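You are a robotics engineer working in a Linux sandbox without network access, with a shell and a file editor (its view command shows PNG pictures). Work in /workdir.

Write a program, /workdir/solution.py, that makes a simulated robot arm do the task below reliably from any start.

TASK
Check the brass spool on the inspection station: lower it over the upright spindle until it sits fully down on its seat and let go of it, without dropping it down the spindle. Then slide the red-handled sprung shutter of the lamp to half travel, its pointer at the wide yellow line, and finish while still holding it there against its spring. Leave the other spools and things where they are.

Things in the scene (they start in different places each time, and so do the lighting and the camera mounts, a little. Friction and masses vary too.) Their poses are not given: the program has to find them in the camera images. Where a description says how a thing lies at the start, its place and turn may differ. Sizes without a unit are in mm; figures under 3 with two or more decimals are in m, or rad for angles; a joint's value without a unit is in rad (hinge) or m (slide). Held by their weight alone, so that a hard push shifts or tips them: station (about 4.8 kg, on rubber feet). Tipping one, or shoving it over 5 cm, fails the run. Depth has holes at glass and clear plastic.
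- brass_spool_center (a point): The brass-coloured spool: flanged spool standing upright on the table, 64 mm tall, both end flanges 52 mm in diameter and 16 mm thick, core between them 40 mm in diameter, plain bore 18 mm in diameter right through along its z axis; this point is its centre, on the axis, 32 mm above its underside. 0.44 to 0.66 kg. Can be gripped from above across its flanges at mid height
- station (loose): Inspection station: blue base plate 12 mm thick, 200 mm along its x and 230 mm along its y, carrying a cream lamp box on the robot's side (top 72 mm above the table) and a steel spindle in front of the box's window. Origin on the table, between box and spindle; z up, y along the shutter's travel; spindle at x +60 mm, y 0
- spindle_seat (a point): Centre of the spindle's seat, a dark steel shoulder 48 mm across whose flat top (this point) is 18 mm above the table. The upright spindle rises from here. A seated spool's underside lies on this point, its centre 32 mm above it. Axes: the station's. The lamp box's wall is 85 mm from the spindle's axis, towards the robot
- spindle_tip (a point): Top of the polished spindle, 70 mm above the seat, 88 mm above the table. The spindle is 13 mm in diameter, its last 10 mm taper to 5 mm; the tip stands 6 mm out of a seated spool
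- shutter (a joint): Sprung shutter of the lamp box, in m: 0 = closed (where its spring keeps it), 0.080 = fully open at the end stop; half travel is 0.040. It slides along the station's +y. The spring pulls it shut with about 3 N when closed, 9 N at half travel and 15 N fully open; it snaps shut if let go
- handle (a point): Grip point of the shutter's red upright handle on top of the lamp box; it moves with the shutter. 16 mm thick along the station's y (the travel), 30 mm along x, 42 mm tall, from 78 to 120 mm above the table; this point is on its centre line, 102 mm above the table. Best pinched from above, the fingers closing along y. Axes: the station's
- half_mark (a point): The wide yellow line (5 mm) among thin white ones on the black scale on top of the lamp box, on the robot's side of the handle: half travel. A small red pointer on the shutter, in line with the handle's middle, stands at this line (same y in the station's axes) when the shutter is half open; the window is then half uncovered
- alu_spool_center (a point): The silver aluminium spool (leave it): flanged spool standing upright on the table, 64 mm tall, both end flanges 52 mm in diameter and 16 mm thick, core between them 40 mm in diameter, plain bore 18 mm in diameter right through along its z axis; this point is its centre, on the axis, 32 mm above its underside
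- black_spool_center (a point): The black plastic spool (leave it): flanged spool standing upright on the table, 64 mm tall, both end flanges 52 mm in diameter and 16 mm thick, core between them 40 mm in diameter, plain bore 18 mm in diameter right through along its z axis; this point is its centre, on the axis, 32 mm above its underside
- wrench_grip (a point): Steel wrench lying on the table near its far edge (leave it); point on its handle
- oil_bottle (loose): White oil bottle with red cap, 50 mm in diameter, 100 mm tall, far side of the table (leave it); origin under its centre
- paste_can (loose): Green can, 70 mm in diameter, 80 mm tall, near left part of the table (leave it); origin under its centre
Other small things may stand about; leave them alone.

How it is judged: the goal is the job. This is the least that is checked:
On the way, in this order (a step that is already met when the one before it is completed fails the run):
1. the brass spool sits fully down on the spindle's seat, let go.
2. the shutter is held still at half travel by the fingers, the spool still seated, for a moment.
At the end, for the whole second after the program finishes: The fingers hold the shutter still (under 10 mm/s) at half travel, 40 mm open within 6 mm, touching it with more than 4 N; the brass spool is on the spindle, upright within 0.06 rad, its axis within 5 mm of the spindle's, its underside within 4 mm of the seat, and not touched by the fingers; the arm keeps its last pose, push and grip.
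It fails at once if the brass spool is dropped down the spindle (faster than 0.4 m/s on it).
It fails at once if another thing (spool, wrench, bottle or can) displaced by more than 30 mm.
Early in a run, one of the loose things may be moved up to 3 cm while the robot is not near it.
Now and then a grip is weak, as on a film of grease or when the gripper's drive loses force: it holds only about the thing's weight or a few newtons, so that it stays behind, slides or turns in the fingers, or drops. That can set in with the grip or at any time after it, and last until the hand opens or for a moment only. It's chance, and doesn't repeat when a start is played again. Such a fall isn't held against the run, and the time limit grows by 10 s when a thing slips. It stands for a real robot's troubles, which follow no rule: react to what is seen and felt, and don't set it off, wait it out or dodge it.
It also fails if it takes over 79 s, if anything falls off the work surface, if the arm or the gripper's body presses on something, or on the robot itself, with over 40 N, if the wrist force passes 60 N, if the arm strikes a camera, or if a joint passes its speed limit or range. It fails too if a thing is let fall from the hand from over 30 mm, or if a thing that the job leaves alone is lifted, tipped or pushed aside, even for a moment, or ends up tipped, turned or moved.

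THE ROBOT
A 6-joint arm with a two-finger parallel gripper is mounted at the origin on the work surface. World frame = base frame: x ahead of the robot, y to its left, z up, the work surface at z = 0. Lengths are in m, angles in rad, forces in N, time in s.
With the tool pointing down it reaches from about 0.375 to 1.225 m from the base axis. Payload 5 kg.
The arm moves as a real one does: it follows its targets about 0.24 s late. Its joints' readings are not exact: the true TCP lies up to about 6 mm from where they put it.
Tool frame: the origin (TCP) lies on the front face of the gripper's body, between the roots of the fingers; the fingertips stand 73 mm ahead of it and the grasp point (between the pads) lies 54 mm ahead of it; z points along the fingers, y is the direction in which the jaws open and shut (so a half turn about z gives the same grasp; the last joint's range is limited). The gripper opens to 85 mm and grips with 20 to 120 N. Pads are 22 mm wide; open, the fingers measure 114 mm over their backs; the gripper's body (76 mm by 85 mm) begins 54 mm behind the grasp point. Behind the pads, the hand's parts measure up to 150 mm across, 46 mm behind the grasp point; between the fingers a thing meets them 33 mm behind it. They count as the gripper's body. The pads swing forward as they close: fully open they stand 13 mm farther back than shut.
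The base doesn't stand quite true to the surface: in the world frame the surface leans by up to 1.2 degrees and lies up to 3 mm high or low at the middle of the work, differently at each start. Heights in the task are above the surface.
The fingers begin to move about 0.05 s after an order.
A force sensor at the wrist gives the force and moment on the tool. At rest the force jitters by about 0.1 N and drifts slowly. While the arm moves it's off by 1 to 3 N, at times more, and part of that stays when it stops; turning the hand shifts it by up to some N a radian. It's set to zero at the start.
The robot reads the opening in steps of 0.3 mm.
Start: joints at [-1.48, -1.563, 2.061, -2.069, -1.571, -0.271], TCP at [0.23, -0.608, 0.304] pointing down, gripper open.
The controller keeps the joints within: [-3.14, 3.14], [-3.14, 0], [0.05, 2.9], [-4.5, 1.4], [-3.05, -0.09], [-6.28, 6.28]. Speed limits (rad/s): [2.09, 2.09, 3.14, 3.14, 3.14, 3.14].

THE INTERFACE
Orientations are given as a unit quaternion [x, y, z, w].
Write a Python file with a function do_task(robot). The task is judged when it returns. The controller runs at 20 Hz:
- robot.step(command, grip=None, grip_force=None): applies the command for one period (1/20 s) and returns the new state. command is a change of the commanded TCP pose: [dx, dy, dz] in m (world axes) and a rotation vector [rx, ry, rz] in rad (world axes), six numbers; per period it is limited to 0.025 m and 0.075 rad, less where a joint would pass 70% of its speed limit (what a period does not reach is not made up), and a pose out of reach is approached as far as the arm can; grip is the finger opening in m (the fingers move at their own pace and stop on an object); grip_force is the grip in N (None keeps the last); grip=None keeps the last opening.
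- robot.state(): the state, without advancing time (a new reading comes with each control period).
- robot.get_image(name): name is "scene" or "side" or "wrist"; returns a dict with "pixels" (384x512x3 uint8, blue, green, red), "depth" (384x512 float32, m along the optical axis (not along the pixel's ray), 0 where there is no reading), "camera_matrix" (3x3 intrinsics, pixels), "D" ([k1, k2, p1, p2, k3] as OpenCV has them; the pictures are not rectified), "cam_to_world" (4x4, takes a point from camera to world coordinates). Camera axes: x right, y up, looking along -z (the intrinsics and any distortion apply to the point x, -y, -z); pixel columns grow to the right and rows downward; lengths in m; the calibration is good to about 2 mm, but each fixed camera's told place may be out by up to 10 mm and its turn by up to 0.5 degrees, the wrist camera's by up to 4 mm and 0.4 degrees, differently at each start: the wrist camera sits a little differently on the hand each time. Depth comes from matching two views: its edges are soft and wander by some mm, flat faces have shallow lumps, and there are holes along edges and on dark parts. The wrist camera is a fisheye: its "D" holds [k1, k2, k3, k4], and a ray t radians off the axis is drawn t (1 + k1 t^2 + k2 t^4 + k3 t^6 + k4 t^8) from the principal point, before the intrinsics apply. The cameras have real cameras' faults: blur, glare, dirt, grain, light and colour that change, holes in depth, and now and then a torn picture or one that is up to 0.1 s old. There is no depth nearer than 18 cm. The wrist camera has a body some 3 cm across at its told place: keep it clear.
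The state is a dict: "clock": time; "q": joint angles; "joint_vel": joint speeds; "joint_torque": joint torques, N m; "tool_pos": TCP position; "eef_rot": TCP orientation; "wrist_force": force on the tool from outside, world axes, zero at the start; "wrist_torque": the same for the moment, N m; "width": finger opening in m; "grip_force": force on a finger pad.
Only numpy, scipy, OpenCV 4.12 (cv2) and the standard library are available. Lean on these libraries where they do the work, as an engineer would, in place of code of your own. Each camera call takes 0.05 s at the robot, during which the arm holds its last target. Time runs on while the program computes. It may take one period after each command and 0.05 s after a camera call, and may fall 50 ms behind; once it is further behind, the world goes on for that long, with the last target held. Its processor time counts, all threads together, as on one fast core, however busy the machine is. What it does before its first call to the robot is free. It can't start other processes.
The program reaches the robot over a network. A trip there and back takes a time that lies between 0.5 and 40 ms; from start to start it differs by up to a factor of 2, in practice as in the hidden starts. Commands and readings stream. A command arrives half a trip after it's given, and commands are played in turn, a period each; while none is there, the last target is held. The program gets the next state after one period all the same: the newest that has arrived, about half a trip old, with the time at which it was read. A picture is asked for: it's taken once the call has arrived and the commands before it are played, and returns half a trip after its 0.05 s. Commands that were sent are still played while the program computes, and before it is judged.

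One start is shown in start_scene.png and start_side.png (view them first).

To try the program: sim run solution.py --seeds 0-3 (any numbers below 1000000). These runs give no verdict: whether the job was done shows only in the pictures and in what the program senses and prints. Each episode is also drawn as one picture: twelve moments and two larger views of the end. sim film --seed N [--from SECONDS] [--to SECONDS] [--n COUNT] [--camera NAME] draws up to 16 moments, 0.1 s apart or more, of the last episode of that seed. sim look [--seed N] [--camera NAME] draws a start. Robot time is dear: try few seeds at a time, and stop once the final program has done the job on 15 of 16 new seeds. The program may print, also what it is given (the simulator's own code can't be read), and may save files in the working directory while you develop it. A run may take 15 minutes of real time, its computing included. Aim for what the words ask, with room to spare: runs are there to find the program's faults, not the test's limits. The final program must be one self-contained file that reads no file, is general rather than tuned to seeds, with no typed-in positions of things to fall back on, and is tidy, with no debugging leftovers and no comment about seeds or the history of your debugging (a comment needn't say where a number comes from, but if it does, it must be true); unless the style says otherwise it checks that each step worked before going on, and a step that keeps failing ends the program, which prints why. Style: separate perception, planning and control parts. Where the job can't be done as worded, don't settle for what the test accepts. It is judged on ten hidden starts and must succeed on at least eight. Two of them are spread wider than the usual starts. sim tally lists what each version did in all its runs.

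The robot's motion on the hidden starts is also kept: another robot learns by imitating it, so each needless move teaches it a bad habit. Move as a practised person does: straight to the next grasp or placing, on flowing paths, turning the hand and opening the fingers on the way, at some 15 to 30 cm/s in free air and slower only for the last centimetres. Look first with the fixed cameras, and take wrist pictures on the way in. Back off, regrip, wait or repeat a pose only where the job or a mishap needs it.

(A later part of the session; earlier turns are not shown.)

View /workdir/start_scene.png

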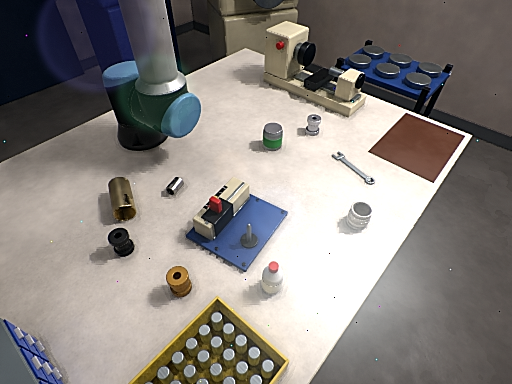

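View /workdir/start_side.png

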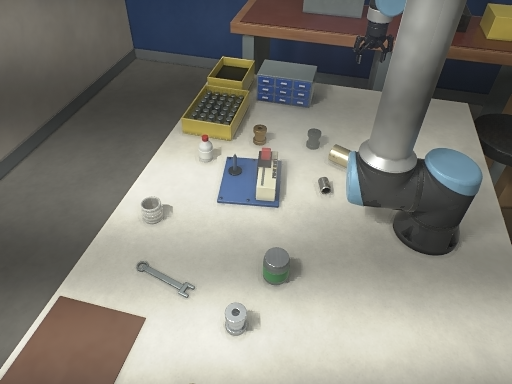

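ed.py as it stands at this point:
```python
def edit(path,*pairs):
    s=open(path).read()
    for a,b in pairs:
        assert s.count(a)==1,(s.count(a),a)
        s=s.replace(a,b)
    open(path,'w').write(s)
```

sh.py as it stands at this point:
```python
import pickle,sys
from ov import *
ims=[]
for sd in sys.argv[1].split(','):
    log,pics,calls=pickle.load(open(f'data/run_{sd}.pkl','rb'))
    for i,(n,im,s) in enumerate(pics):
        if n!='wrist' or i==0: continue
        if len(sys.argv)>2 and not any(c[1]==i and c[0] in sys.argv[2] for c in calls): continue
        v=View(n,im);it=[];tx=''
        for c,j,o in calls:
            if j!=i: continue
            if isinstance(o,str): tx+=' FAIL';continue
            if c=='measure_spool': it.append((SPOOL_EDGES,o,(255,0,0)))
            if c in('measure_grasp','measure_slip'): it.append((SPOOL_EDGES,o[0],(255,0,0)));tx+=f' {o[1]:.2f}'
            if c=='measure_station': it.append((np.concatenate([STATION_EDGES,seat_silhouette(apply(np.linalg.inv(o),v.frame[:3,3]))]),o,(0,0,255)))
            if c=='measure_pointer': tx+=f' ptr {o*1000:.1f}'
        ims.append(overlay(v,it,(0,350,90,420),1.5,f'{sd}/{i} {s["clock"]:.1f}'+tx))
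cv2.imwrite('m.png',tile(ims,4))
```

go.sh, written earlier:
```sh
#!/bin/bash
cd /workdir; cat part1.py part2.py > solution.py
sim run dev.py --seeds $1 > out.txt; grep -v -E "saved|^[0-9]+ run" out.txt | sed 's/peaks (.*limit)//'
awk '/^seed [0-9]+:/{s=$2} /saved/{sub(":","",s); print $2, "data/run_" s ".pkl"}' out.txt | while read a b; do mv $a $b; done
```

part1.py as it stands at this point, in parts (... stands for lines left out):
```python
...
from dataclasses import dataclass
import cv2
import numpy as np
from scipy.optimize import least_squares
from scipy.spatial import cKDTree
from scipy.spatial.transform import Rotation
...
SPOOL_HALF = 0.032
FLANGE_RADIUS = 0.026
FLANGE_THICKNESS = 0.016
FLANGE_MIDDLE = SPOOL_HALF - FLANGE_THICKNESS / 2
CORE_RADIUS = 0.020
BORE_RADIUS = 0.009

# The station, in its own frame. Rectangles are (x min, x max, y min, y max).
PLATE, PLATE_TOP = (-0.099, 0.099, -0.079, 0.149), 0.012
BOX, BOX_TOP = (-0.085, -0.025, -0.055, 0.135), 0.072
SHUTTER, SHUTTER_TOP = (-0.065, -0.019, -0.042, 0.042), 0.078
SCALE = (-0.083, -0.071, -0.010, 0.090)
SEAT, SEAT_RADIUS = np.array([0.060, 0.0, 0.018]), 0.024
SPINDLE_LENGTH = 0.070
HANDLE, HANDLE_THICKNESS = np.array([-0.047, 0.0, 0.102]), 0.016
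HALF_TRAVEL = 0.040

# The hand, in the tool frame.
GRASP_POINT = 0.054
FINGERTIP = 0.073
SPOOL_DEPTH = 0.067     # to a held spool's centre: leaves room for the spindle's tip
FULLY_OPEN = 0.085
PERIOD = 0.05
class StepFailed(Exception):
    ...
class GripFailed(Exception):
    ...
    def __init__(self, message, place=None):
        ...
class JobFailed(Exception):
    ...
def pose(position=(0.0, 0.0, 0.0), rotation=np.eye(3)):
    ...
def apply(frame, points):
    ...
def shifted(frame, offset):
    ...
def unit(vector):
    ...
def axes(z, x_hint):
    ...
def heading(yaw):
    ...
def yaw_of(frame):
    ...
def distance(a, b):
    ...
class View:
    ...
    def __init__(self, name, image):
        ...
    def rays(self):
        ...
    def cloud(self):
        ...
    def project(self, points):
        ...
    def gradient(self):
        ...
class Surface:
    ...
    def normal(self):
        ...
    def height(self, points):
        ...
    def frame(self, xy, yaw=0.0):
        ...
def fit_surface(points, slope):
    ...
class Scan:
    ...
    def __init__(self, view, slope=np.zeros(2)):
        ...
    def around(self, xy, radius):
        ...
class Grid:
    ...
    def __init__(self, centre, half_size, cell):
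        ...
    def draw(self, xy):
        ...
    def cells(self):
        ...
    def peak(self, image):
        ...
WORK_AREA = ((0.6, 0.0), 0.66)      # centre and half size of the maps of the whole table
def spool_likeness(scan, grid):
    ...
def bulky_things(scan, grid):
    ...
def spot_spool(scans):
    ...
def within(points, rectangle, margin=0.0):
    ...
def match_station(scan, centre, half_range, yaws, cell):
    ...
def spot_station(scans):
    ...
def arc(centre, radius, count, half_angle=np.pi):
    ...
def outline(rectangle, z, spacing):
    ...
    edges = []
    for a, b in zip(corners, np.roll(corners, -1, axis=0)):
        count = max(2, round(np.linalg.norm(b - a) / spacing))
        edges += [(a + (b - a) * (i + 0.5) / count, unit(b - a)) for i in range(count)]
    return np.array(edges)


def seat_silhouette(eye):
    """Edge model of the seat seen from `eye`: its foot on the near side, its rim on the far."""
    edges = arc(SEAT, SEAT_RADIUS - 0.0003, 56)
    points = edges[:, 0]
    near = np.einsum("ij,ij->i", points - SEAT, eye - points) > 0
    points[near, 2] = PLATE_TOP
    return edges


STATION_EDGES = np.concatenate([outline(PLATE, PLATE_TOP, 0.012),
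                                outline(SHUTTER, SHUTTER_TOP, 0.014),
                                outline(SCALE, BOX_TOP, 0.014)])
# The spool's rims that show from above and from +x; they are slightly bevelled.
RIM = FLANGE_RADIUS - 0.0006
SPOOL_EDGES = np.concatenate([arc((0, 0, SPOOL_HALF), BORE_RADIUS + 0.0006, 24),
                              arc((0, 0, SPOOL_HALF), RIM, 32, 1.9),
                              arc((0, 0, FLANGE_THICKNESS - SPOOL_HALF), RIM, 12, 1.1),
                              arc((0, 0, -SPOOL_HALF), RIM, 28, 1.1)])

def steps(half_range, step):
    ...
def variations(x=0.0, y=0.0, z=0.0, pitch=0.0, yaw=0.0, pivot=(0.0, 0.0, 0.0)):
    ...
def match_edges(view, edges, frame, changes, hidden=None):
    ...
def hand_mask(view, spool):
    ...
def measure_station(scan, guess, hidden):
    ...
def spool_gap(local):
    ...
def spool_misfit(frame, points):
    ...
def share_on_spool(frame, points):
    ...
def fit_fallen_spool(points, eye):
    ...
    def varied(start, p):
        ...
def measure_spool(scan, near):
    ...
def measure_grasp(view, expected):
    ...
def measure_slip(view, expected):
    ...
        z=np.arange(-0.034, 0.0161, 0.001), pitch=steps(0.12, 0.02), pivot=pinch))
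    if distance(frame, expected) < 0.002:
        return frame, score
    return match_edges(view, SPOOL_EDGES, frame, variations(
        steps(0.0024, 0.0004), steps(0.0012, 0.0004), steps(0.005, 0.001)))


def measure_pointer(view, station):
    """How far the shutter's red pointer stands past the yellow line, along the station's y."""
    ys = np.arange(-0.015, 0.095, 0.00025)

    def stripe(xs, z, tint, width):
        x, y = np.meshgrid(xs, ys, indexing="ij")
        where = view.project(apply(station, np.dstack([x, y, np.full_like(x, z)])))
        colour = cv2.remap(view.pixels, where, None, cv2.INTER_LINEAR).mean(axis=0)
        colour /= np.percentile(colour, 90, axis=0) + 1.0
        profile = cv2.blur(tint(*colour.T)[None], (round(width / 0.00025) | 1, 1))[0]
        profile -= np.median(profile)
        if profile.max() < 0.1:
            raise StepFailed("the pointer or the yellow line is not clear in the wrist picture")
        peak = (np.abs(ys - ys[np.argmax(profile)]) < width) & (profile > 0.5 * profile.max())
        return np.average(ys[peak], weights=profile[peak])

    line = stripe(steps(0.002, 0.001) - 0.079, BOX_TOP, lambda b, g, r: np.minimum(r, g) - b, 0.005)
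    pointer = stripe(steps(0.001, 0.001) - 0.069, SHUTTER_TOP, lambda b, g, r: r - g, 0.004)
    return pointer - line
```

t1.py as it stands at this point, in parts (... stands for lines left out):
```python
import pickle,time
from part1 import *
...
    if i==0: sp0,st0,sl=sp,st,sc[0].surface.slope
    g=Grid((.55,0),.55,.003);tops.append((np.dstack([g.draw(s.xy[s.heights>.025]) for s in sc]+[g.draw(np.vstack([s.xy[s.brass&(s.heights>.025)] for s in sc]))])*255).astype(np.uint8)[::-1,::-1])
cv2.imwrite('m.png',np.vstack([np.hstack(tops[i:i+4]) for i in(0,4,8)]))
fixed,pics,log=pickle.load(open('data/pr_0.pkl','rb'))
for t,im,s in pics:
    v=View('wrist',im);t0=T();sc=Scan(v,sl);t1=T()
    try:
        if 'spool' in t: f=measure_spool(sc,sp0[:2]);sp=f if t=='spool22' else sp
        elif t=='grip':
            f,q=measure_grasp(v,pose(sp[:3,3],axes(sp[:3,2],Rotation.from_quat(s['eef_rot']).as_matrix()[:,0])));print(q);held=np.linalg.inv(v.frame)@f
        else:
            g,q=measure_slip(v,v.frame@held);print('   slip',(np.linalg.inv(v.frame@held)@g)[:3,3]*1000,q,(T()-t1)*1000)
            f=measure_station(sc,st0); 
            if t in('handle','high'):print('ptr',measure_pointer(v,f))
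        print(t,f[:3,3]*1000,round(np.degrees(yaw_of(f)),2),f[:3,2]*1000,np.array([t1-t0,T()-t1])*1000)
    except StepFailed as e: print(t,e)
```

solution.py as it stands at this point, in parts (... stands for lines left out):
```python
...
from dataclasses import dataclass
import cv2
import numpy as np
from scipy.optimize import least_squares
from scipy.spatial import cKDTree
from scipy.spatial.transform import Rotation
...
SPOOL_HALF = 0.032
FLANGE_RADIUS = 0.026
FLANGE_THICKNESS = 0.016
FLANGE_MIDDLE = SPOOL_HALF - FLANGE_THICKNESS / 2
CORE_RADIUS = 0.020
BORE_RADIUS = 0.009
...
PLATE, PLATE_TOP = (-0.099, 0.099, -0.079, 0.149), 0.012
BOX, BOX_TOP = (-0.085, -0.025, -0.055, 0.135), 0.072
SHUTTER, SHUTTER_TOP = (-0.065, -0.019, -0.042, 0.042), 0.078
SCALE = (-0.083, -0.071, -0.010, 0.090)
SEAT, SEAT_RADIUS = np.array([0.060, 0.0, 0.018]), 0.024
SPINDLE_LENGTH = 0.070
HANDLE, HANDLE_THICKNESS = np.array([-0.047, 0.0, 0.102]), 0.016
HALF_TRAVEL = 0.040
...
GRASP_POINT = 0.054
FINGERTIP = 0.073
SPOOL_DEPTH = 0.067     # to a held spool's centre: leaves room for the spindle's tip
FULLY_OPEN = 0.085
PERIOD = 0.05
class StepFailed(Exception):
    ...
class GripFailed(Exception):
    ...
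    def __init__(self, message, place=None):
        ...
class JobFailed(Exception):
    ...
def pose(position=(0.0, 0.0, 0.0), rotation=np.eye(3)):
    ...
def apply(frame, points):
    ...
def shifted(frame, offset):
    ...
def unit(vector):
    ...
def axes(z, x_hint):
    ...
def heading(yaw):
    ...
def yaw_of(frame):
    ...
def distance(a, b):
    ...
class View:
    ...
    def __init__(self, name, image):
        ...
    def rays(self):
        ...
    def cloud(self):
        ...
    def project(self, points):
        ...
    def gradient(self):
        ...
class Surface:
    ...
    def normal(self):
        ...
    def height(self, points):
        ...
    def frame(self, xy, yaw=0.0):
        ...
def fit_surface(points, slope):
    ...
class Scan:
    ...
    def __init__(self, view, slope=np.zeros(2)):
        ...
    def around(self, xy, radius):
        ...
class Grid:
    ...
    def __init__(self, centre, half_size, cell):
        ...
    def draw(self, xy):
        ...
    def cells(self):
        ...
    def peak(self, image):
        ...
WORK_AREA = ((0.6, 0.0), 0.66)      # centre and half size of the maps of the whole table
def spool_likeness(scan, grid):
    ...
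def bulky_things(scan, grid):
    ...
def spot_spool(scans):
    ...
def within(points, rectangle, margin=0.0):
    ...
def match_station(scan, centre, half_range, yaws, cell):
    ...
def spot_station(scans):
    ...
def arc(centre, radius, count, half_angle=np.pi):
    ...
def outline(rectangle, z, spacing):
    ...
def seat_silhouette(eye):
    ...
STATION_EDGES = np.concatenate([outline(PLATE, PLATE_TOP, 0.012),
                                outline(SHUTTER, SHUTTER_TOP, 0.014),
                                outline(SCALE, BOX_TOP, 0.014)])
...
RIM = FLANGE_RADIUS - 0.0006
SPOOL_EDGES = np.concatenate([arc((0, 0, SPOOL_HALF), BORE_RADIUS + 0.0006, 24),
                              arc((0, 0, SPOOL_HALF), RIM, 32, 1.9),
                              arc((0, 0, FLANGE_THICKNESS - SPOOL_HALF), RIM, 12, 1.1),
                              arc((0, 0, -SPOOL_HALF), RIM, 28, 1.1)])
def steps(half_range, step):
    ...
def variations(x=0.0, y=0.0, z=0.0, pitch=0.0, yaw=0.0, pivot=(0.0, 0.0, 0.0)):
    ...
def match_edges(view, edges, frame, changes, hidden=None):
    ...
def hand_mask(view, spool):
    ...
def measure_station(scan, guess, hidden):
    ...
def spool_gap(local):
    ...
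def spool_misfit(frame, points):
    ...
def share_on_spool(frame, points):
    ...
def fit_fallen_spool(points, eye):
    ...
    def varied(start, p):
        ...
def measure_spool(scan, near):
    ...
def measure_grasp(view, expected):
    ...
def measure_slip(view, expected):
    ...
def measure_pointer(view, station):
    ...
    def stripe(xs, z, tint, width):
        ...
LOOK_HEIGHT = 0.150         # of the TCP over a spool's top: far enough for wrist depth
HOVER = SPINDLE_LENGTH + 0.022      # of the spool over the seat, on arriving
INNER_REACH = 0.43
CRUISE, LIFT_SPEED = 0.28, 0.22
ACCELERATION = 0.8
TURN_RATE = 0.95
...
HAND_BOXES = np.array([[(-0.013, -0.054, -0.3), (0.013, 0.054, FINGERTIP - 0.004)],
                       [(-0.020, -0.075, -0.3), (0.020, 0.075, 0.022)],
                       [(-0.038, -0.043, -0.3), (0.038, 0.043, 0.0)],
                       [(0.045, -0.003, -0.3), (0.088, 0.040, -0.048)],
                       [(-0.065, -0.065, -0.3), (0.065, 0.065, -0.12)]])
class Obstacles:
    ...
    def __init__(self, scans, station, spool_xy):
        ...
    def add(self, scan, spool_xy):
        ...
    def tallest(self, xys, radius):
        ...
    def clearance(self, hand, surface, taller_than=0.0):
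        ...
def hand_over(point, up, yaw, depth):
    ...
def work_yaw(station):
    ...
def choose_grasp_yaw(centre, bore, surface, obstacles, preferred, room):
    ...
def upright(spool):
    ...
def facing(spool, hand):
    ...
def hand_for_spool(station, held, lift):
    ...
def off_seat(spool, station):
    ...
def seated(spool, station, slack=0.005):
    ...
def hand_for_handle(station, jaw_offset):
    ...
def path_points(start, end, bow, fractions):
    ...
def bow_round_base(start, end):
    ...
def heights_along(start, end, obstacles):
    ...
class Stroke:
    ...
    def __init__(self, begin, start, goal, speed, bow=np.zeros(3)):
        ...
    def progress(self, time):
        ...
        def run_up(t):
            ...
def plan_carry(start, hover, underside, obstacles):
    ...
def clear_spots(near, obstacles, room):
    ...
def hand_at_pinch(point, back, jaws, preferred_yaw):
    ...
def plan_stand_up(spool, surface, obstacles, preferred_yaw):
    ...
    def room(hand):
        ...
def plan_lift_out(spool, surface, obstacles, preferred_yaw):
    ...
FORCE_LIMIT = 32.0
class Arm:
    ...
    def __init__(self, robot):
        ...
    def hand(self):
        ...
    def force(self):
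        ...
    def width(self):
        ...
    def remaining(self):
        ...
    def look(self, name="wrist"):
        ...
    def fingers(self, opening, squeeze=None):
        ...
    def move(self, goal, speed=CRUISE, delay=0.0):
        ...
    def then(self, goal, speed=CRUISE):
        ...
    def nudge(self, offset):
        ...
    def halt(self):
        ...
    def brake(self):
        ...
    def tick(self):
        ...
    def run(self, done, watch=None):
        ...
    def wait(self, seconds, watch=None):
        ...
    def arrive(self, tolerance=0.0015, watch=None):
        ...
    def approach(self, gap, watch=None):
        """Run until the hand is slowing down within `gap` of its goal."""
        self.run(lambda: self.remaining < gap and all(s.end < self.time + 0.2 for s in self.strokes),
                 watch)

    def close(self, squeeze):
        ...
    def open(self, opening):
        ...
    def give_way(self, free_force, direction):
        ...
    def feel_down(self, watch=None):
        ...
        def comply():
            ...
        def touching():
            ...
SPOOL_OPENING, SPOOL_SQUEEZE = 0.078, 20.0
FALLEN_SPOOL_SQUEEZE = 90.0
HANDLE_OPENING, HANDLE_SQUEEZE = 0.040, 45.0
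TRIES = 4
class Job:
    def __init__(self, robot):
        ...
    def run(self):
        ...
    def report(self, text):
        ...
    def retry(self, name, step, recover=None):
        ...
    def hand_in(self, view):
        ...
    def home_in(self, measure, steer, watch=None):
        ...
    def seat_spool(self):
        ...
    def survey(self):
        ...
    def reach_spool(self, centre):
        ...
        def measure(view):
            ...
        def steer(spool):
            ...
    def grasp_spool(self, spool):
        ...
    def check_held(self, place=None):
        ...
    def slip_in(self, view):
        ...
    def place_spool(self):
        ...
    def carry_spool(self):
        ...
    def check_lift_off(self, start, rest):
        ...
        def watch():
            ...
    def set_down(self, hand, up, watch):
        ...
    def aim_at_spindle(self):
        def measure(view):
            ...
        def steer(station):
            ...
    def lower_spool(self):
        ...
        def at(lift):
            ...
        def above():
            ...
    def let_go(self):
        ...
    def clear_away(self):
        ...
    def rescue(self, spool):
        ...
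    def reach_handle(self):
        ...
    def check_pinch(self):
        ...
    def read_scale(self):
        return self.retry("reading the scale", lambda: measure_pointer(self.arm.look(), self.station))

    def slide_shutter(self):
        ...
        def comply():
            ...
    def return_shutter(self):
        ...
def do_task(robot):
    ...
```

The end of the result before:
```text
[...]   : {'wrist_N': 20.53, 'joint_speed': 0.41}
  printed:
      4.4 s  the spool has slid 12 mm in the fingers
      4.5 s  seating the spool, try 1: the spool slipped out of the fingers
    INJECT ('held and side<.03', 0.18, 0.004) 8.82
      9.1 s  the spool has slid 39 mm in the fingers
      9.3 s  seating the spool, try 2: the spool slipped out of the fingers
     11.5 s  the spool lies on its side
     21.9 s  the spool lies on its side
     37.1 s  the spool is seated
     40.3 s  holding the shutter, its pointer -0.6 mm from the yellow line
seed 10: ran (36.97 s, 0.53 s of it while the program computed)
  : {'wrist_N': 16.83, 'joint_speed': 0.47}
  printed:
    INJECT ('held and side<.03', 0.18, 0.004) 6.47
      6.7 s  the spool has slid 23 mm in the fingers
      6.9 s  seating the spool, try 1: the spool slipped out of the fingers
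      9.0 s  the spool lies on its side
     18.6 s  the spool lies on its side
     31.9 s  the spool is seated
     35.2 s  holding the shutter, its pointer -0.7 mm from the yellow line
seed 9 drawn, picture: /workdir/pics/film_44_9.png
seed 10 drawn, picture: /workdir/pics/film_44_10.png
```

```bash
cd /workdir; rm -f inject.py; cat part1.py part2.py > solution.py; wc -l solution.py; awk 'length>100{print FILENAME": "FNR}' solution.py; sed -n '/^# Planning/,$p' solution.py | head -330
```

```text
1250 solution.py
solution.py: 560
solution.py: 615
solution.py: 638
solution.py: 659
solution.py: 824
solution.py: 851
solution.py: 1209
# Planning
# ----------------------------------------------------------------------------

LOOK_HEIGHT = 0.150         # of the TCP over a spool's top: far enough for wrist depth
HOVER = SPINDLE_LENGTH + 0.022      # of the spool over the seat, on arriving
INNER_REACH = 0.43
CRUISE, LIFT_SPEED = 0.28, 0.22
ACCELERATION = 0.8
TURN_RATE = 0.95
# The hand as boxes in the tool frame (lower corner, upper corner), each drawn out backwards
# over what it sweeps on a straight approach: fingers, knuckles, body, camera, wrist.
HAND_BOXES = np.array([[(-0.013, -0.054, -0.3), (0.013, 0.054, FINGERTIP - 0.004)],
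                       [(-0.020, -0.075, -0.3), (0.020, 0.075, 0.022)],
                       [(-0.038, -0.043, -0.3), (0.038, 0.043, 0.0)],
                       [(0.045, -0.003, -0.3), (0.088, 0.040, -0.048)],
                       [(-0.065, -0.065, -0.3), (0.065, 0.065, -0.12)]])


class Obstacles:
    """What stands on the table, other than the brass spool, as points (x, y, height)."""

    def __init__(self, scans, station, spool_xy):
        spindle = apply(station, SEAT)[:2]          # too thin and shiny to count on seeing
        self.points = np.array([[*spindle, z] for z in SEAT[2] + np.linspace(0, SPINDLE_LENGTH, 8)])
        for scan in scans:
            self.add(scan, spool_xy)

    def add(self, scan, spool_xy):
        own = scan.around(spool_xy, 0.038) | (scan.brass & scan.around(spool_xy, 0.065))
        keep = (scan.heights > 0.008) & ~own
        points = np.c_[scan.xy[keep], scan.heights[keep]]
        keys = np.floor(points / 0.008).astype(np.int64) @ (1 << 20, 1 << 10, 1)
        _, first, counts = np.unique(keys, return_index=True, return_counts=True)
        self.points = np.vstack([self.points, points[first[counts > 1]]])

    def tallest(self, xys, radius):
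        """Height of the tallest thing within `radius` of each place."""
        found = cKDTree(self.points[:, :2]).query_ball_point(xys, radius)
        return np.array([self.points[near, 2].max(initial=0.0) for near in found])

    def clearance(self, hand, surface, taller_than=0.0):
        """Least distance between the hand, in the given pose, and any thing beside its grasp."""
        away = np.linalg.norm(self.points[:, :2] - apply(hand, (0, 0, SPOOL_DEPTH))[:2], axis=1)
        points = self.points[(away > FLANGE_RADIUS) & (away < 0.3) & (self.points[:, 2] > taller_than)]
        points[:, 2] += points[:, :2] @ surface.slope + surface.level
        local = ((points - hand[:3, 3]) @ hand[:3, :3])[:, None]
        outside = np.maximum(HAND_BOXES[:, 0] - local, local - HAND_BOXES[:, 1])
        gaps = np.linalg.norm(np.maximum(outside, 0), axis=2) + np.minimum(outside.max(axis=2), 0)
        return gaps.min(initial=1.0)


def hand_over(point, up, yaw, depth):
    """The hand pointing against `up`, with `point` lying `depth` ahead of the TCP."""
    return pose(point + depth * up, axes(-up, heading(yaw)))


def work_yaw(station):
    """Hand yaw at the station: jaws along the shutter's travel, camera on the scale's side."""
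    return yaw_of(station) + np.pi


def choose_grasp_yaw(centre, bore, surface, obstacles, preferred, room):
    """The yaw nearest the preferred one that leaves `room` around the open hand, if any does."""
    turns = np.radians(steps(90, 10))
    gaps = np.array([obstacles.clearance(
        hand_over(centre, bore, preferred + turn, SPOOL_DEPTH), surface, 0.024)
        for turn in turns])
    return preferred + turns[np.argmax(np.minimum(gaps, room) - 0.003 * np.abs(turns))]


def upright(spool):
    """Whether the spool is near enough to standing to be gripped along its bore."""
    return spool[2, 2] > 0.7


def facing(spool, hand):
    """The upright spool's pose turned about its bore, so that its +x faces the wrist camera."""
    return pose(spool[:3, 3], axes(spool[:3, 2], hand[:3, 0]))


def hand_for_spool(station, held, lift):
    """Hand pose that holds the spool on the spindle's axis, `lift` above the seat."""
    spool = pose(SEAT + (0, 0, SPOOL_HALF + lift), np.diag([-1.0, -1.0, 1.0]))
    return station @ spool @ np.linalg.inv(held)


def off_seat(spool, station):
    """The spool's distance from the spindle's axis, and its height over the seat."""
    x, y, z = apply(np.linalg.inv(station), spool[:3, 3]) - SEAT
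    return np.hypot(x, y), z - SPOOL_HALF


def seated(spool, station, slack=0.005):
    aside, above = off_seat(spool, station)
    return spool[:3, 2] @ station[:3, 2] > 0.99 and aside < 0.006 and abs(above) < slack


def hand_for_handle(station, jaw_offset):
    """Hand pose that pinches the closed shutter's handle, the fingertips well clear of its plate."""
    grip = apply(station, HANDLE + (0, -jaw_offset, 0.004))
    return hand_over(grip, station[:3, 2], work_yaw(station), GRASP_POINT)


def path_points(start, end, bow, fractions):
    s = np.asarray(fractions)[..., None]
    return start + s * (end - start) + 4 * s * (1 - s) * bow


def bow_round_base(start, end):
    """Sideways bulge that keeps a path from passing too near the robot's base."""
    s = np.linspace(0.2, 0.8, 13)
    points = path_points(start, end, np.zeros(3), s)[:, :2]
    radii = np.linalg.norm(points, axis=1)
    least = min(INNER_REACH, np.linalg.norm(start[:2]), np.linalg.norm(end[:2]))
    bulge = max(0.0, np.max((least - radii) / (4 * s * (1 - s))))
    return np.r_[bulge * unit(points[np.argmin(radii)]), 0.0]


def heights_along(start, end, obstacles):
    """Fractions of the way between two places, and the tallest thing beside each."""
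    s = np.linspace(0, 1, 25)
    return s, obstacles.tallest(path_points(start, end, bow_round_base(start, end), s)[:, :2], 0.075)


class Stroke:
    """One smooth displacement of the hand. Strokes that overlap in time add up."""

    def __init__(self, begin, start, goal, speed, bow=np.zeros(3)):
        self.begin, self.bow = begin, bow
        self.shift = goal[:3, 3] - start[:3, 3]
        self.turn = Rotation.from_matrix(goal[:3, :3] @ start[:3, :3].T).as_rotvec()
        length, angle = np.linalg.norm(self.shift), np.linalg.norm(self.turn)
        span = max(length / speed, angle / TURN_RATE, PERIOD)
        pace = max(length, 0.25 * angle) / span
        self.ramp = max(0.1, min(pace / ACCELERATION, np.sqrt(pace * span / ACCELERATION)))
        self.span = max(span, self.ramp)
        self.end = begin + self.span + self.ramp

    def progress(self, time):
        """From 0 to 1, at constant speed between two cosine ramps."""
        def run_up(t):
            r = np.clip(t, 0, self.ramp)
            return (r - self.ramp / np.pi * np.sin(np.pi * r / self.ramp)) / 2 + np.maximum(t - self.ramp, 0)
        return (run_up(time - self.begin) - run_up(time - self.begin - self.span)) / self.span


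def plan_carry(start, hover, underside, obstacles):
    """Height at which the spool's underside travels, and how long the lift leads the traverse."""
    fractions, tallest = heights_along(start[:3, 3], hover[:3, 3], obstacles)
    cruise = max(tallest.max() + 0.02, SEAT[2] + HOVER, underside)
    lift = Stroke(0.0, start, shifted(start, (0, 0, cruise - underside)), LIFT_SPEED)
    traverse = Stroke(0.0, pose(np.r_[start[:2, 3], hover[2, 3]], start[:3, :3]), hover, CRUISE)
    times = np.arange(0.0, lift.end + PERIOD, PERIOD)
    heights = underside + (cruise - underside) * lift.progress(times)
    for delay in np.arange(0.25, lift.end, PERIOD):
        along = traverse.progress(times - delay)
        if np.all((along < 0.01) | (heights > np.interp(along, fractions, tallest) + 0.015)):
            return cruise, delay
    return cruise, lift.end


def clear_spots(near, obstacles, room):
    """Places on the table with `room` around them, or the most there is, nearest first."""
    spots = Grid(near, 0.32, 0.04).cells().reshape(-1, 2)
    reach = np.linalg.norm(spots, axis=1)
    spots = spots[(reach > 0.47) & (reach < 0.78) & (np.abs(spots[:, 1]) < spots[:, 0])]
    if len(spots) == 0:
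        raise JobFailed("the spool has fallen far from the work area")
    free = cKDTree(obstacles.points[:, :2]).query(spots)[0]
    spots = spots[free >= min(room, free.max())]
    return spots[np.argsort(np.linalg.norm(spots - near, axis=1))]


def hand_at_pinch(point, back, jaws, preferred_yaw):
    """The hand that reaches `point` from the direction `back` and closes along `jaws`."""
    x_axis = np.cross(jaws, back)
    if x_axis @ heading(preferred_yaw) < 0:
        x_axis = -x_axis
    return pose(point + (GRASP_POINT + 0.002) * back, axes(-back, x_axis))


def plan_stand_up(spool, surface, obstacles, preferred_yaw):
    """Pick and place poses that stand a lying spool on a clear spot; None if there is no room.

    The hand takes one flange, leaning 45 degrees one way, and places leaning the other way.
    """
    up, plans = surface.normal, []

    def room(hand):
        wrist_reach = np.linalg.norm(apply(hand, (0, 0, -0.2))[:2])
        return min(obstacles.clearance(hand, surface), 0.03) + min(wrist_reach - 0.38, 0.0)

    spots = clear_spots(spool[:2, 3], obstacles, 0.07)[:12]
    for end in (spool[:3, 2], -spool[:3, 2]):
        jaws, flange = unit(np.cross(up, end)), spool[:3, 3] + FLANGE_MIDDLE * end
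        pick = hand_at_pinch(flange, unit(end + np.cross(end, jaws)), jaws, preferred_yaw)
        turn, pick_room = Rotation.align_vectors(up, end)[0].as_matrix(), room(pick)
        for spot in spots:
            stood = apply(surface.frame(spot), (0, 0, SPOOL_HALF + FLANGE_MIDDLE))
            place = pose(stood, turn) @ pose(-flange) @ pick
            place_room = room(place)
            if min(pick_room, place_room) > 0.004:
                plans.append((pick_room + place_room - 0.03 * distance(pick, place), pick, place))
    return max(plans, key=lambda plan: plan[0])[1:] if plans else None


def plan_lift_out(spool, surface, obstacles, preferred_yaw):
    """Pick and place poses that lift a hemmed-in lying spool out to a roomy spot."""
    up, centre, bore = surface.normal, spool[:3, 3], spool[:3, 2]
    across = unit(np.cross(up, bore))
    back = np.cross(bore, across)
    picks = [hand_at_pinch(centre + along * bore + 0.004 * back, back, jaws, preferred_yaw)
             for along, jaws in ((0.0, bore), (FLANGE_MIDDLE, across), (-FLANGE_MIDDLE, across))]
    pick = max(picks, key=lambda hand: obstacles.clearance(hand, surface))
    if obstacles.clearance(pick, surface) < -0.003:
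        raise JobFailed("the spool has fallen where the hand has no room to pick it up")
    laid = apply(surface.frame(clear_spots(centre[:2], obstacles, 0.13)[0]), (0, 0, FLANGE_RADIUS))
    level = Rotation.align_vectors(up, back)[0].as_matrix()
    return pick, pose(laid, level) @ pose(-centre) @ pick


# ----------------------------------------------------------------------------
# Control
# ----------------------------------------------------------------------------

FORCE_LIMIT = 32.0


class Arm:
    """Streams the sum of the queued strokes to the robot and watches the wrist force."""

    def __init__(self, robot):
        self.robot, self.state = robot, robot.state()
        self.time, self.strokes = 0.0, []
        self.base = self.goal = self.commanded = self.hand
        self.opening = self.squeeze = None

    @property
    def hand(self):
        return pose(self.state["tool_pos"], Rotation.from_quat(self.state["eef_rot"]).as_matrix())

    @property
    def force(self):
        return np.asarray(self.state["wrist_force"])

    @property
    def width(self):
        return self.state["width"]

    @property
    def remaining(self):
        return distance(self.hand, self.goal)

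    def look(self, name="wrist"):
        view = View(name, self.robot.get_image(name))
        self.state = self.robot.state()
        return view

    def fingers(self, opening, squeeze=None):
        self.opening, self.squeeze = opening, squeeze

    def move(self, goal, speed=CRUISE, delay=0.0):
        """Queue a stroke from the present goal to a new one, to begin after `delay`."""
        bow = bow_round_base(self.goal[:3, 3], goal[:3, 3])
        self.strokes.append(Stroke(self.time + delay, self.goal, goal, speed, bow))
        self.goal = goal

    def then(self, goal, speed=CRUISE):
        """Queue a stroke that gathers speed while the last one slows down."""
        handover = max([s.end - s.ramp for s in self.strokes], default=self.time)
        self.move(goal, speed, max(0.0, handover - self.time))

    def nudge(self, offset):
        self.base, self.goal = shifted(self.base, offset), shifted(self.goal, offset)

    def halt(self):
        """Stop at a contact: drop all strokes and take the load off."""
        self.strokes, self.base = [], self.hand
        self.goal = self.base
        for _ in range(10):
            if np.linalg.norm(self.force) < 0.6 * FORCE_LIMIT:
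                break
            self.nudge(0.0002 * unit(self.force))
            self.tick()

    def brake(self):
        """Stop in free air: the hand runs out to its last command, but goes no lower."""
        self.strokes = []
        drop = max(0.0, self.hand[2, 3] - self.commanded[2, 3])
        self.base = self.goal = shifted(self.commanded, (0, 0, 1.3 * drop))

    def tick(self):
        self.time += PERIOD
        position, rotation = self.base[:3, 3].copy(), self.base[:3, :3]
        for stroke in self.strokes:
            s = stroke.progress(self.time)
            position += path_points(0.0, stroke.shift, stroke.bow, s)
            rotation = Rotation.from_rotvec(s * stroke.turn).as_matrix() @ rotation
        target = pose(position, rotation)
        if all(stroke.end <= self.time for stroke in self.strokes):
            self.strokes, self.base = [], target
        shift = position - self.commanded[:3, 3]
        turn = Rotation.from_matrix(rotation @ self.commanded[:3, :3].T).as_rotvec()
        share = 1 / max(1.0, np.linalg.norm(shift) / 0.024, np.linalg.norm(turn) / 0.072)
        self.state = self.robot.step(np.r_[shift, turn] * share,
                                     grip=self.opening, grip_force=self.squeeze)
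        self.commanded = pose(self.commanded[:3, 3] + share * shift,
                              Rotation.from_rotvec(share * turn).as_matrix() @ self.commanded[:3, :3])

    def run(self, done, watch=None):
        """Tick until `done()`. `watch()` is called each period and may raise."""
        idle = 0.0
        while not done():
            if np.linalg.norm(self.force) > FORCE_LIMIT:
                self.halt()
                raise StepFailed("the hand ran into something")
            self.tick()
            if watch:
                watch()
            idle = 0.0 if self.strokes else idle + PERIOD
            if idle > 2.0:
                self.halt()
                self.commanded = self.base
                raise StepFailed("the hand did not reach its goal")

    def wait(self, seconds, watch=None):
        end = self.time + seconds - PERIOD / 2
        self.run(lambda: self.time >= end, watch)

    def arrive(self, tolerance=0.0015, watch=None):
```

```bash
cd /workdir; python3 - <<'E'
from ed import edit
edit('part2.py',
("""        points = self.points[(away > FLANGE_RADIUS) & (away < 0.3) & (self.points[:, 2] > taller_than)]
""","""        beside = (away > FLANGE_RADIUS) & (away < 0.3)
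        points = self.points[beside & (self.points[:, 2] > taller_than)]
"""),
("the fingertips well clear of its plate","the fingertips clear of its plate"),
("""    return s, obstacles.tallest(path_points(start, end, bow_round_base(start, end), s)[:, :2], 0.075)
""","""    path = path_points(start, end, bow_round_base(start, end), s)
    return s, obstacles.tallest(path[:, :2], 0.075)
"""),
("""            return (r - self.ramp / np.pi * np.sin(np.pi * r / self.ramp)) / 2 + np.maximum(t - self.ramp, 0)
""","""            in_ramp = (r - self.ramp / np.pi * np.sin(np.pi * r / self.ramp)) / 2
            return in_ramp + np.maximum(t - self.ramp, 0)

"""),
("""        self.commanded = pose(self.commanded[:3, 3] + share * shift,
                              Rotation.from_rotvec(share * turn).as_matrix() @ self.commanded[:3, :3])
""","""        turned = Rotation.from_rotvec(share * turn).as_matrix() @ self.commanded[:3, :3]
        self.commanded = pose(self.commanded[:3, 3] + share * shift, turned)
"""),
("""        self.run(lambda: self.remaining < gap and all(s.end < self.time + 0.2 for s in self.strokes),
                 watch)
""","""        self.run(lambda: self.remaining < gap
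                 and all(stroke.end < self.time + 0.2 for stroke in self.strokes), watch)
"""),
("""        return self.retry("reading the scale", lambda: measure_pointer(self.arm.look(), self.station))
""","""        return self.retry("reading the scale",
                          lambda: measure_pointer(self.arm.look(), self.station))
"""),
("def arrive(self, tolerance=0.0015,","def arrive(self, tolerance,"))
E
cat part1.py part2.py > solution.py; sim run solution.py --seeds 100-107 | sed 's/peaks (.*limit)//' | tee v1.txt
```

```text
seed 100: ran (13.44 s, 0.2 s of it while the program computed)
  : {'wrist_N': 12.44, 'joint_speed': 0.4}
  printed:
      8.9 s  the spool is seated
     12.1 s  holding the shutter, its pointer -0.5 mm from the yellow line
seed 101: ran (15.17 s, 0.18 s of it while the program computed)
  : {'wrist_N': 12.75, 'joint_speed': 0.37}
  printed:
     10.7 s  the spool is seated
     13.9 s  holding the shutter, its pointer -0.2 mm from the yellow line
seed 102: ran (12.83 s, 0.19 s of it while the program computed)
  : {'wrist_N': 13.47, 'joint_speed': 0.42}
  printed:
      8.3 s  the spool is seated
     11.5 s  holding the shutter, its pointer -0.5 mm from the yellow line
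seed 103: ran (13.63 s, 0.19 s of it while the program computed)
  : {'wrist_N': 16.14, 'joint_speed': 0.37}
  printed:
      9.1 s  the spool is seated
     12.3 s  holding the shutter, its pointer -0.4 mm from the yellow line
seed 104: ran (11.77 s, 0.14 s of it while the program computed)
  : {'wrist_N': 13.6, 'joint_speed': 0.41}
  printed:
      8.6 s  the spool is seated
     10.3 s  reading the scale, try 1: the pointer or the yellow line is not clear in the wrist picture
     10.4 s  reading the scale, try 2: the pointer or the yellow line is not clear in the wrist picture
     10.4 s  reading the scale, try 3: the pointer or the yellow line is not clear in the wrist picture
     10.5 s  reading the scale, try 4: the pointer or the yellow line is not clear in the wrist picture
    Stopped: reading the scale failed 4 times
seed 105: ran (15.47 s, 0.19 s of it while the program computed)
  : {'wrist_N': 11.72, 'joint_speed': 0.38}
  printed:
     10.9 s  the spool is seated
     14.2 s  holding the shutter, its pointer -1.0 mm from the yellow line
seed 106: ran (13.41 s, 0.19 s of it while the program computed)
  : {'wrist_N': 12.41, 'joint_speed': 0.43}
  printed:
      8.8 s  the spool is seated
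     12.1 s  holding the shutter, its pointer -0.0 mm from the yellow line
seed 107: ran (12.82 s, 0.15 s of it while the program computed)
  : {'wrist_N': 12.29, 'joint_speed': 0.42}
  printed:
      8.2 s  the spool is seated
     11.5 s  holding the shutter, its pointer -0.6 mm from the yellow line
seed 100 drawn, picture: /workdir/pics/film_52_100.png
seed 101 drawn, picture: /workdir/pics/film_52_101.png
seed 102 drawn, picture: /workdir/pics/film_52_102.png
seed 103 drawn, picture: /workdir/pics/film_52_103.png
seed 104 drawn, picture: /workdir/pics/film_52_104.png
seed 105 drawn, picture: /workdir/pics/film_52_105.png
seed 106 drawn, picture: /workdir/pics/film_52_106.png
seed 107 drawn, picture: /workdir/pics/film_52_107.png
8 run
```

```bash
cd /workdir; ./go.sh 104-104; python3 sh.py 104,0,1,2,3,5,7,11 measure_pointer
```

View /workdir/m.png

```text
seed 104: ran (12.27 s, 0.14 s of it while the program computed)
  : {'wrist_N': 13.6, 'joint_speed': 0.41}
  printed:
      8.6 s  the spool is seated
     10.3 s  reading the scale, try 1: the pointer or the yellow line is not clear in the wrist picture
     10.4 s  reading the scale, try 2: the pointer or the yellow line is not clear in the wrist picture
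     10.4 s  reading the scale, try 3: the pointer or the yellow line is not clear in the wrist picture
     10.5 s  reading the scale, try 4: the pointer or the yellow line is not clear in the wrist picture
    Stopped: reading the scale failed 4 times
seed 104 drawn, picture: /workdir/pics/film_53_104.png
```

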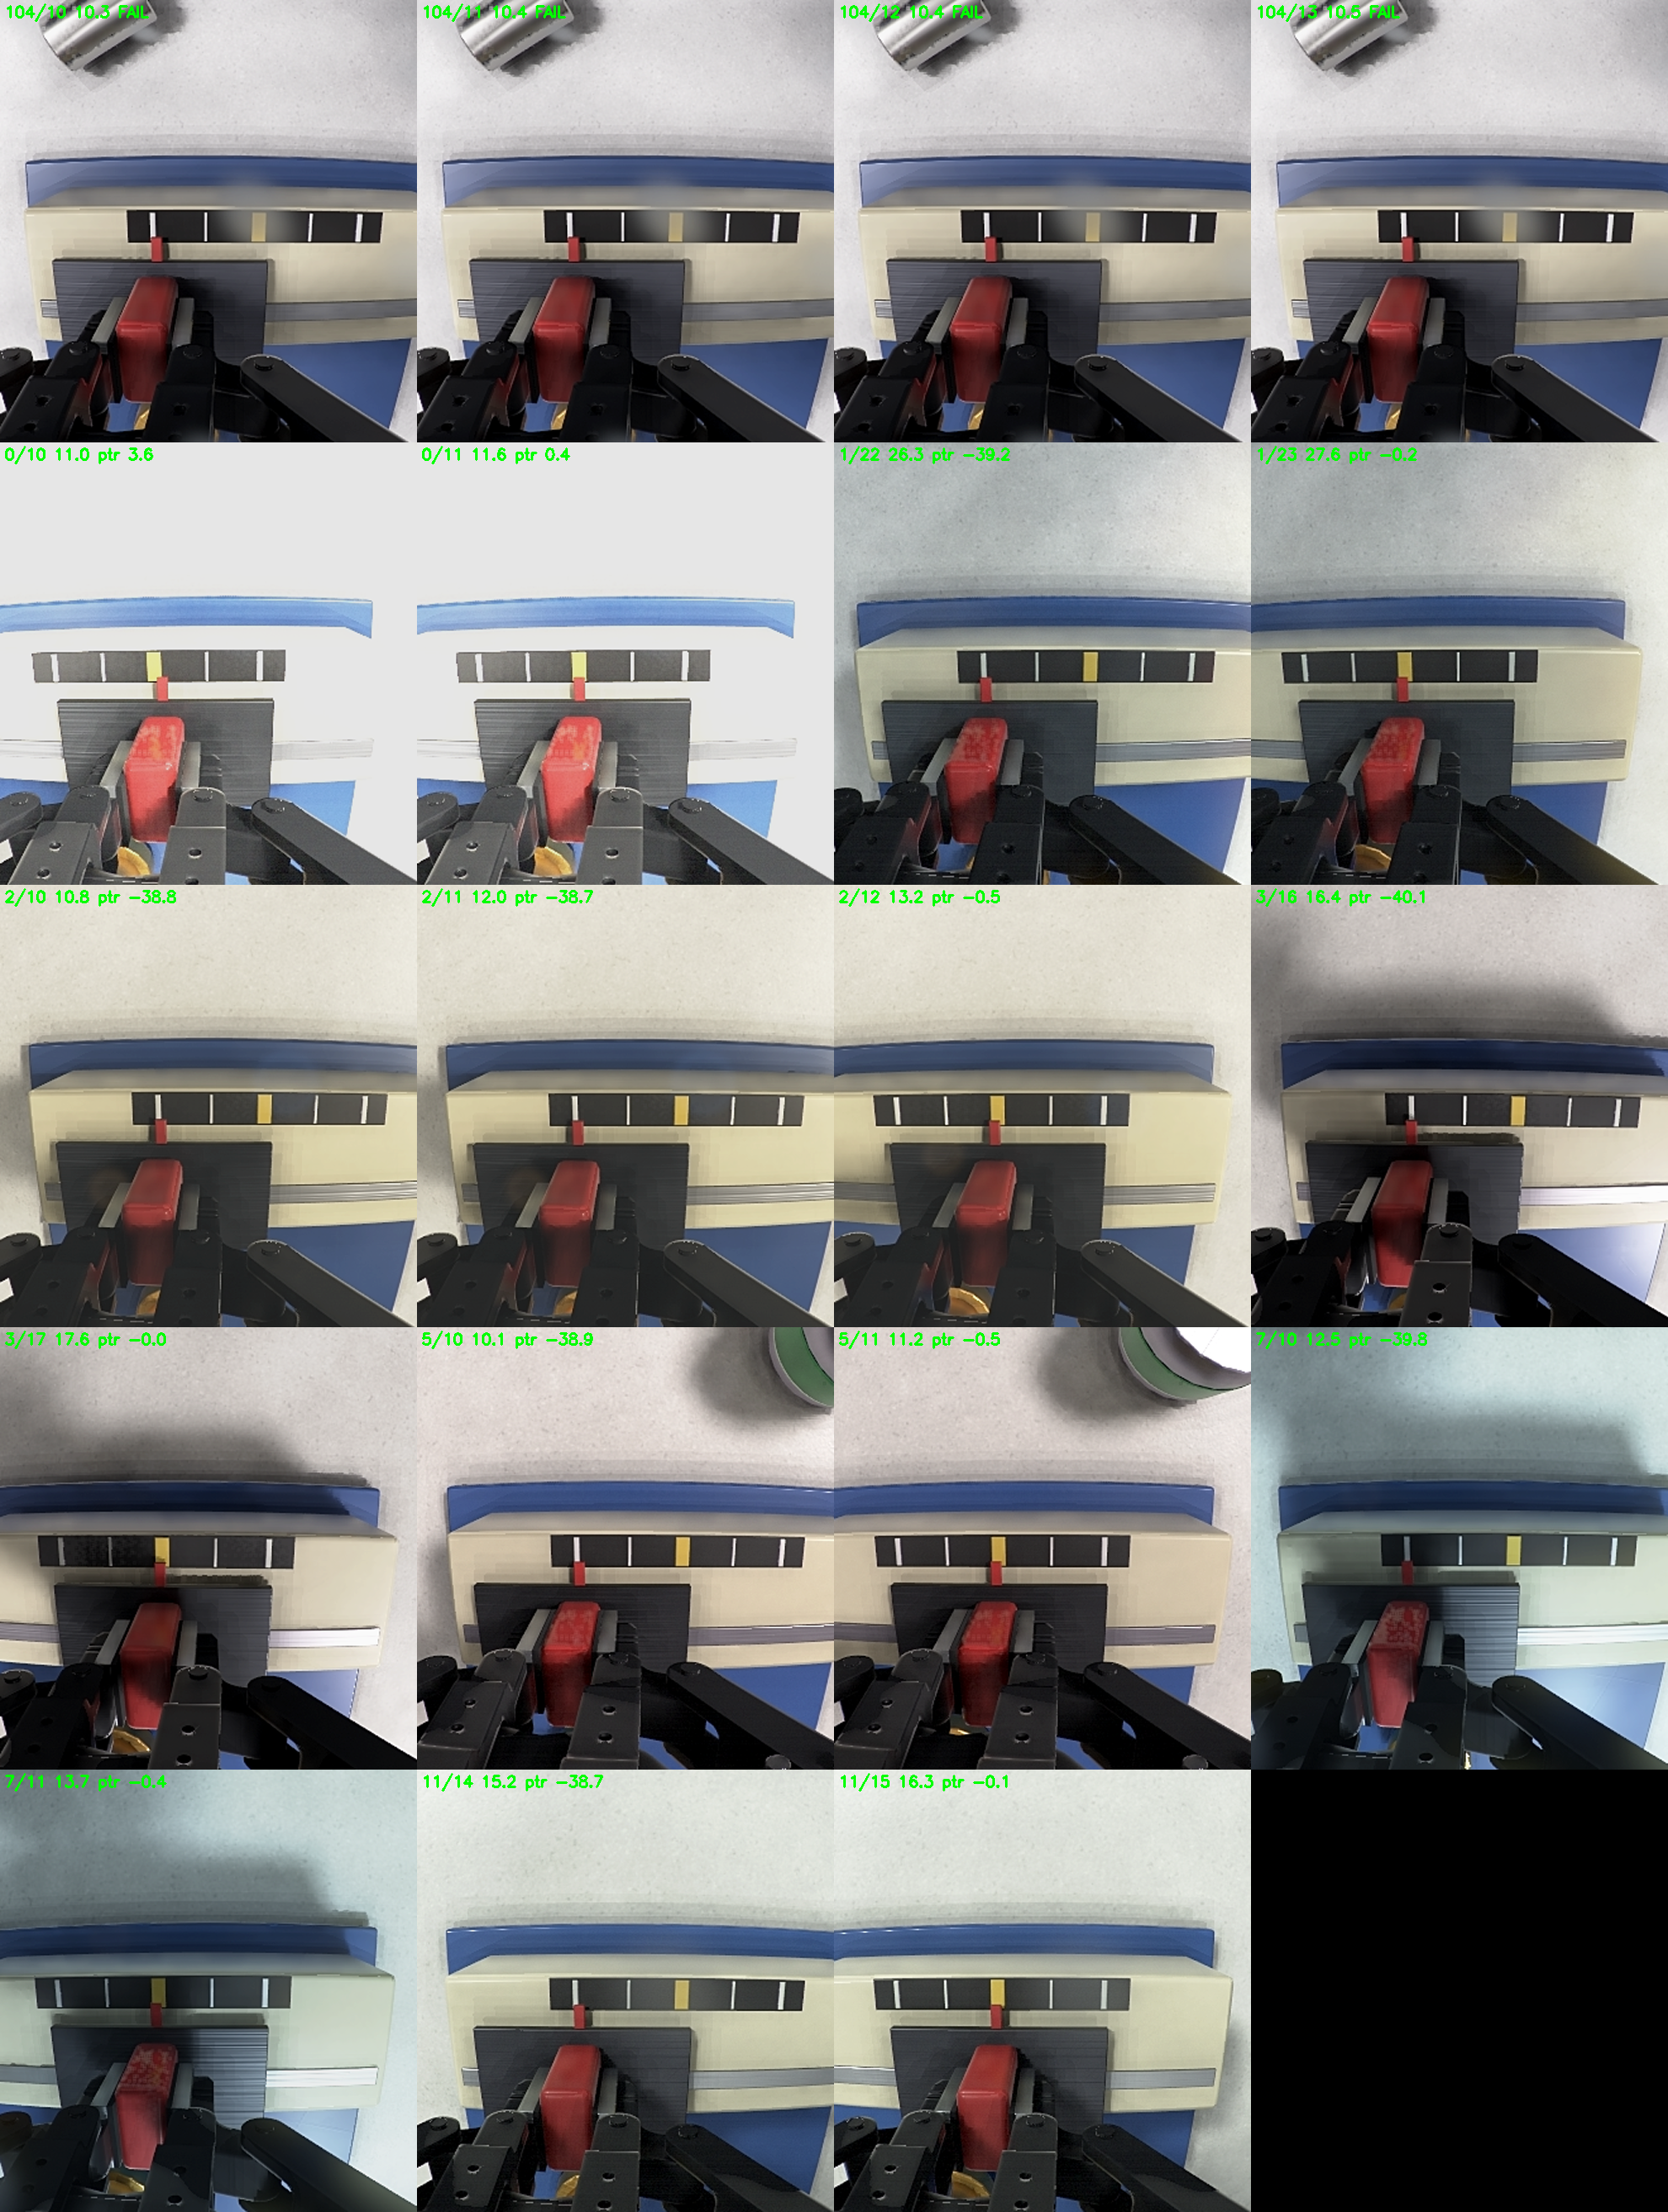

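```bash
cd /workdir; python3 - <<'E'
s=open('part1.py').read()
a=s.index("def measure_pointer")
s=s[:a]+'''def measure_pointer(view, station):
    """How far the shutter's pointer stands past the yellow line, along the station's y.

    The scale and the shutter are each matched whole, so dirt on the lens cannot hide them.
    """
    scale, scale_score = match_edges(view, SCALE_EDGES, station, variations(y=steps(0.004, 0.0002)))
    shutter, shutter_score = match_edges(view, SHUTTER_EDGES, scale,
                                         variations(y=np.arange(-0.003, 0.070, 0.0002)))
    if min(scale_score, shutter_score) < 0.3:
        raise StepFailed("the pointer or the scale is not clear in the wrist picture")
    return (np.linalg.inv(scale) @ shutter)[1, 3] - HALF_TRAVEL

'''
s=s.replace('''def seat_silhouette(''','''def crosswise(xs, ys, z):
    """Edge model of lines that run along x, one at each of `ys`."""
    return np.array([((x, y, z), (1.0, 0.0, 0.0)) for x in xs for y in ys])


def seat_silhouette(''')
s=s.replace("# The spool's rims that","""# The scale's ends and both sides of its lines; the shutter's ends and its pointer's sides.
SCALE_EDGES = crosswise((-0.081, -0.079, -0.077),
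                        [*SCALE[2:], *(y + side * width / 2 for y, width in SCALE_LINES
                                       for side in (-1, 1))], BOX_TOP)
SHUTTER_EDGES = np.concatenate([crosswise(np.linspace(-0.062, -0.046, 8), SHUTTER[2:], SHUTTER_TOP),
                                crosswise(np.linspace(-0.070, -0.066, 8), (-0.002, 0.002),
                                          SHUTTER_TOP)])
# The spool's rims that""")
s=s.replace("SEAT, SEAT_RADIUS =","SCALE_LINES = ((0.0, 0.002), (0.02, 0.001), (0.04, 0.005), (0.06, 0.001), (0.08, 0.002))  # y, width\nSEAT, SEAT_RADIUS =")
open('part1.py','w').write(s)
E
cat > t6.py <<'E'
import pickle,glob,part1
from part1 import *
rng=np.random.default_rng(0)
V,U=np.mgrid[:384,:512]
def smudge(im,c,sig=22,a=.85):
    im=dict(im);p=im['pixels'].astype(float);w=(a*np.exp(-((U-c[0])**2+(V-c[1])**2)/2/sig**2))[...,None]
    im['pixels']=(p*(1-w)+w*np.percentile(p,60)).astype(np.uint8);return View('wrist',im)
me=part1.match_edges;S=[]
def m2(*a):
    o=me(*a);S.append(round(float(o[1]),2));return o
part1.match_edges=m2
def tr(f):
    try: return f()
    except StepFailed as e: return None
for f in sorted(glob.glob('data/run_*.pkl')):
    log,pics,calls=pickle.load(open(f,'rb'));st=None;out=[];seen=set()
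    for n,i,o in calls:
        im=pics[i][1];v=View('wrist',im)
        if n=='measure_station' and not isinstance(o,str): st=o
        if n=='measure_pointer' and len(out)<9:
            S.clear();r=measure_pointer(v,st);s=list(S)
            c=v.project(apply(st,np.array([[-.072,r+.04,.075]])))[0]
            e=[tr(lambda:measure_pointer(smudge(im,c+rng.uniform(-1,1,2)*(90,20)*(k>0)),st)) for k in range(6)]
            out.append(f"ptr {o*1000 if not isinstance(o,str) else 99:.1f}/{r*1000:.1f} {s} e{max(99 if x is None else abs(x-r)*1000 for x in e):.1f}")
        if n in seen: continue
        if n in('measure_spool','measure_grasp'):
            seen.add(n);F=o if n=='measure_spool' else o[0];c=v.project(apply(F,np.array([[0,0,.032]])))[0];e=[];sc=[]
            for k in range(8):
                w=smudge(im,c+rng.uniform(-1,1,2)*(25 if n=='measure_spool' else 60)*(k>0))
                if n=='measure_spool': r=tr(lambda:measure_spool(Scan(w),F[:2,3]+.01))
                else: r,q=measure_grasp(w,shifted(F,(.002,.002,0)));sc.append(q)
                e.append(99 if r is None else distance(r,F)*1000+50*(r[2,2]<.995))
            out.append(n[8:]+str(np.sort(e)[-3:].round(1))+(f'{min(sc):.2f}' if sc else ''))
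    print(f[9:-4],*out)
E
python3 t6.py
```

```text
0 spool[0.2 0.2 0.2] grasp[0.1 0.2 0.4]0.45 ptr 3.6/3.6 [0.77, 0.7] e0.0 ptr 0.4/0.4 [0.76, 0.7] e0.0
1 spool[0.1 0.2 0.2] grasp[0.1 0.3 0.3]0.51 ptr -39.2/-39.2 [0.78, 0.73] e0.2 ptr -0.2/-0.4 [0.8, 0.73] e0.2
10 spool[0.3 1.5 3.5] grasp[0.3 0.3 0.3]0.50 ptr -40.1/-40.4 [0.83, 0.79] e0.2 ptr -0.7/-1.0 [0.84, 0.78] e0.2
104 spool[0.3 0.3 0.4] grasp[0.2 0.2 0.2]0.56 ptr 99.0/-38.6 [0.81, 0.76] e0.0 ptr 99.0/-38.6 [0.81, 0.76] e0.2 ptr 99.0/-38.6 [0.82, 0.76] e0.0 ptr 99.0/-38.6 [0.81, 0.76] e0.0
11 spool[0.2 0.2 0.3] grasp[0.2 0.2 0.2]0.55 ptr -38.7/-38.6 [0.81, 0.75] e0.0 ptr -0.1/-0.2 [0.83, 0.75] e0.0
2 spool[71.2 99.  99. ] grasp[0.1 0.1 0.1]0.47 ptr -38.8/-39.2 [0.81, 0.74] e0.0 ptr -38.7/-39.2 [0.81, 0.74] e0.2 ptr -0.5/-0.8 [0.84, 0.71] e0.0
3 spool[1.4 1.4 1.5] grasp[0.2 0.2 0.2]0.67 ptr -40.1/-40.8 [0.81, 0.72] e0.4 ptr -0.0/-0.8 [0.81, 0.71] e0.0
4 spool[0.2 0.2 0.3] grasp[0.2 0.2 0.4]0.54 ptr -39.8/-40.0 [0.84, 0.74] e0.2 ptr -0.5/-0.6 [0.84, 0.74] e0.2
5 spool[0.3 0.6 0.6] grasp[0.1 0.6 0.6]0.55 ptr -38.9/-39.2 [0.86, 0.79] e0.4 ptr -0.5/-0.6 [0.87, 0.77] e0.0
6 spool[ 0.3 99.  99. ] grasp[0.2 0.2 0.2]0.54 ptr -39.5/-39.4 [0.75, 0.76] e0.2 ptr -0.5/-0.4 [0.77, 0.75] e0.0
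7 spool[0.2 0.3 0.5] grasp[0.1 0.1 0.1]0.60 ptr -39.8/-40.2 [0.8, 0.66] e0.4 ptr -0.4/-0.4 [0.83, 0.7] e0.0
8 spool[99. 99. 99.] grasp[0.1 0.2 0.2]0.56 ptr -37.6/-37.6 [0.84, 0.76] e0.0 ptr -0.3/-0.4 [0.84, 0.73] e0.0
9 spool[0.4 0.6 6.2] grasp[0.1 0.1 0.3]0.44 ptr -39.5/-39.6 [0.85, 0.72] e0.0 ptr -0.6/-1.0 [0.86, 0.71] e0.2
```

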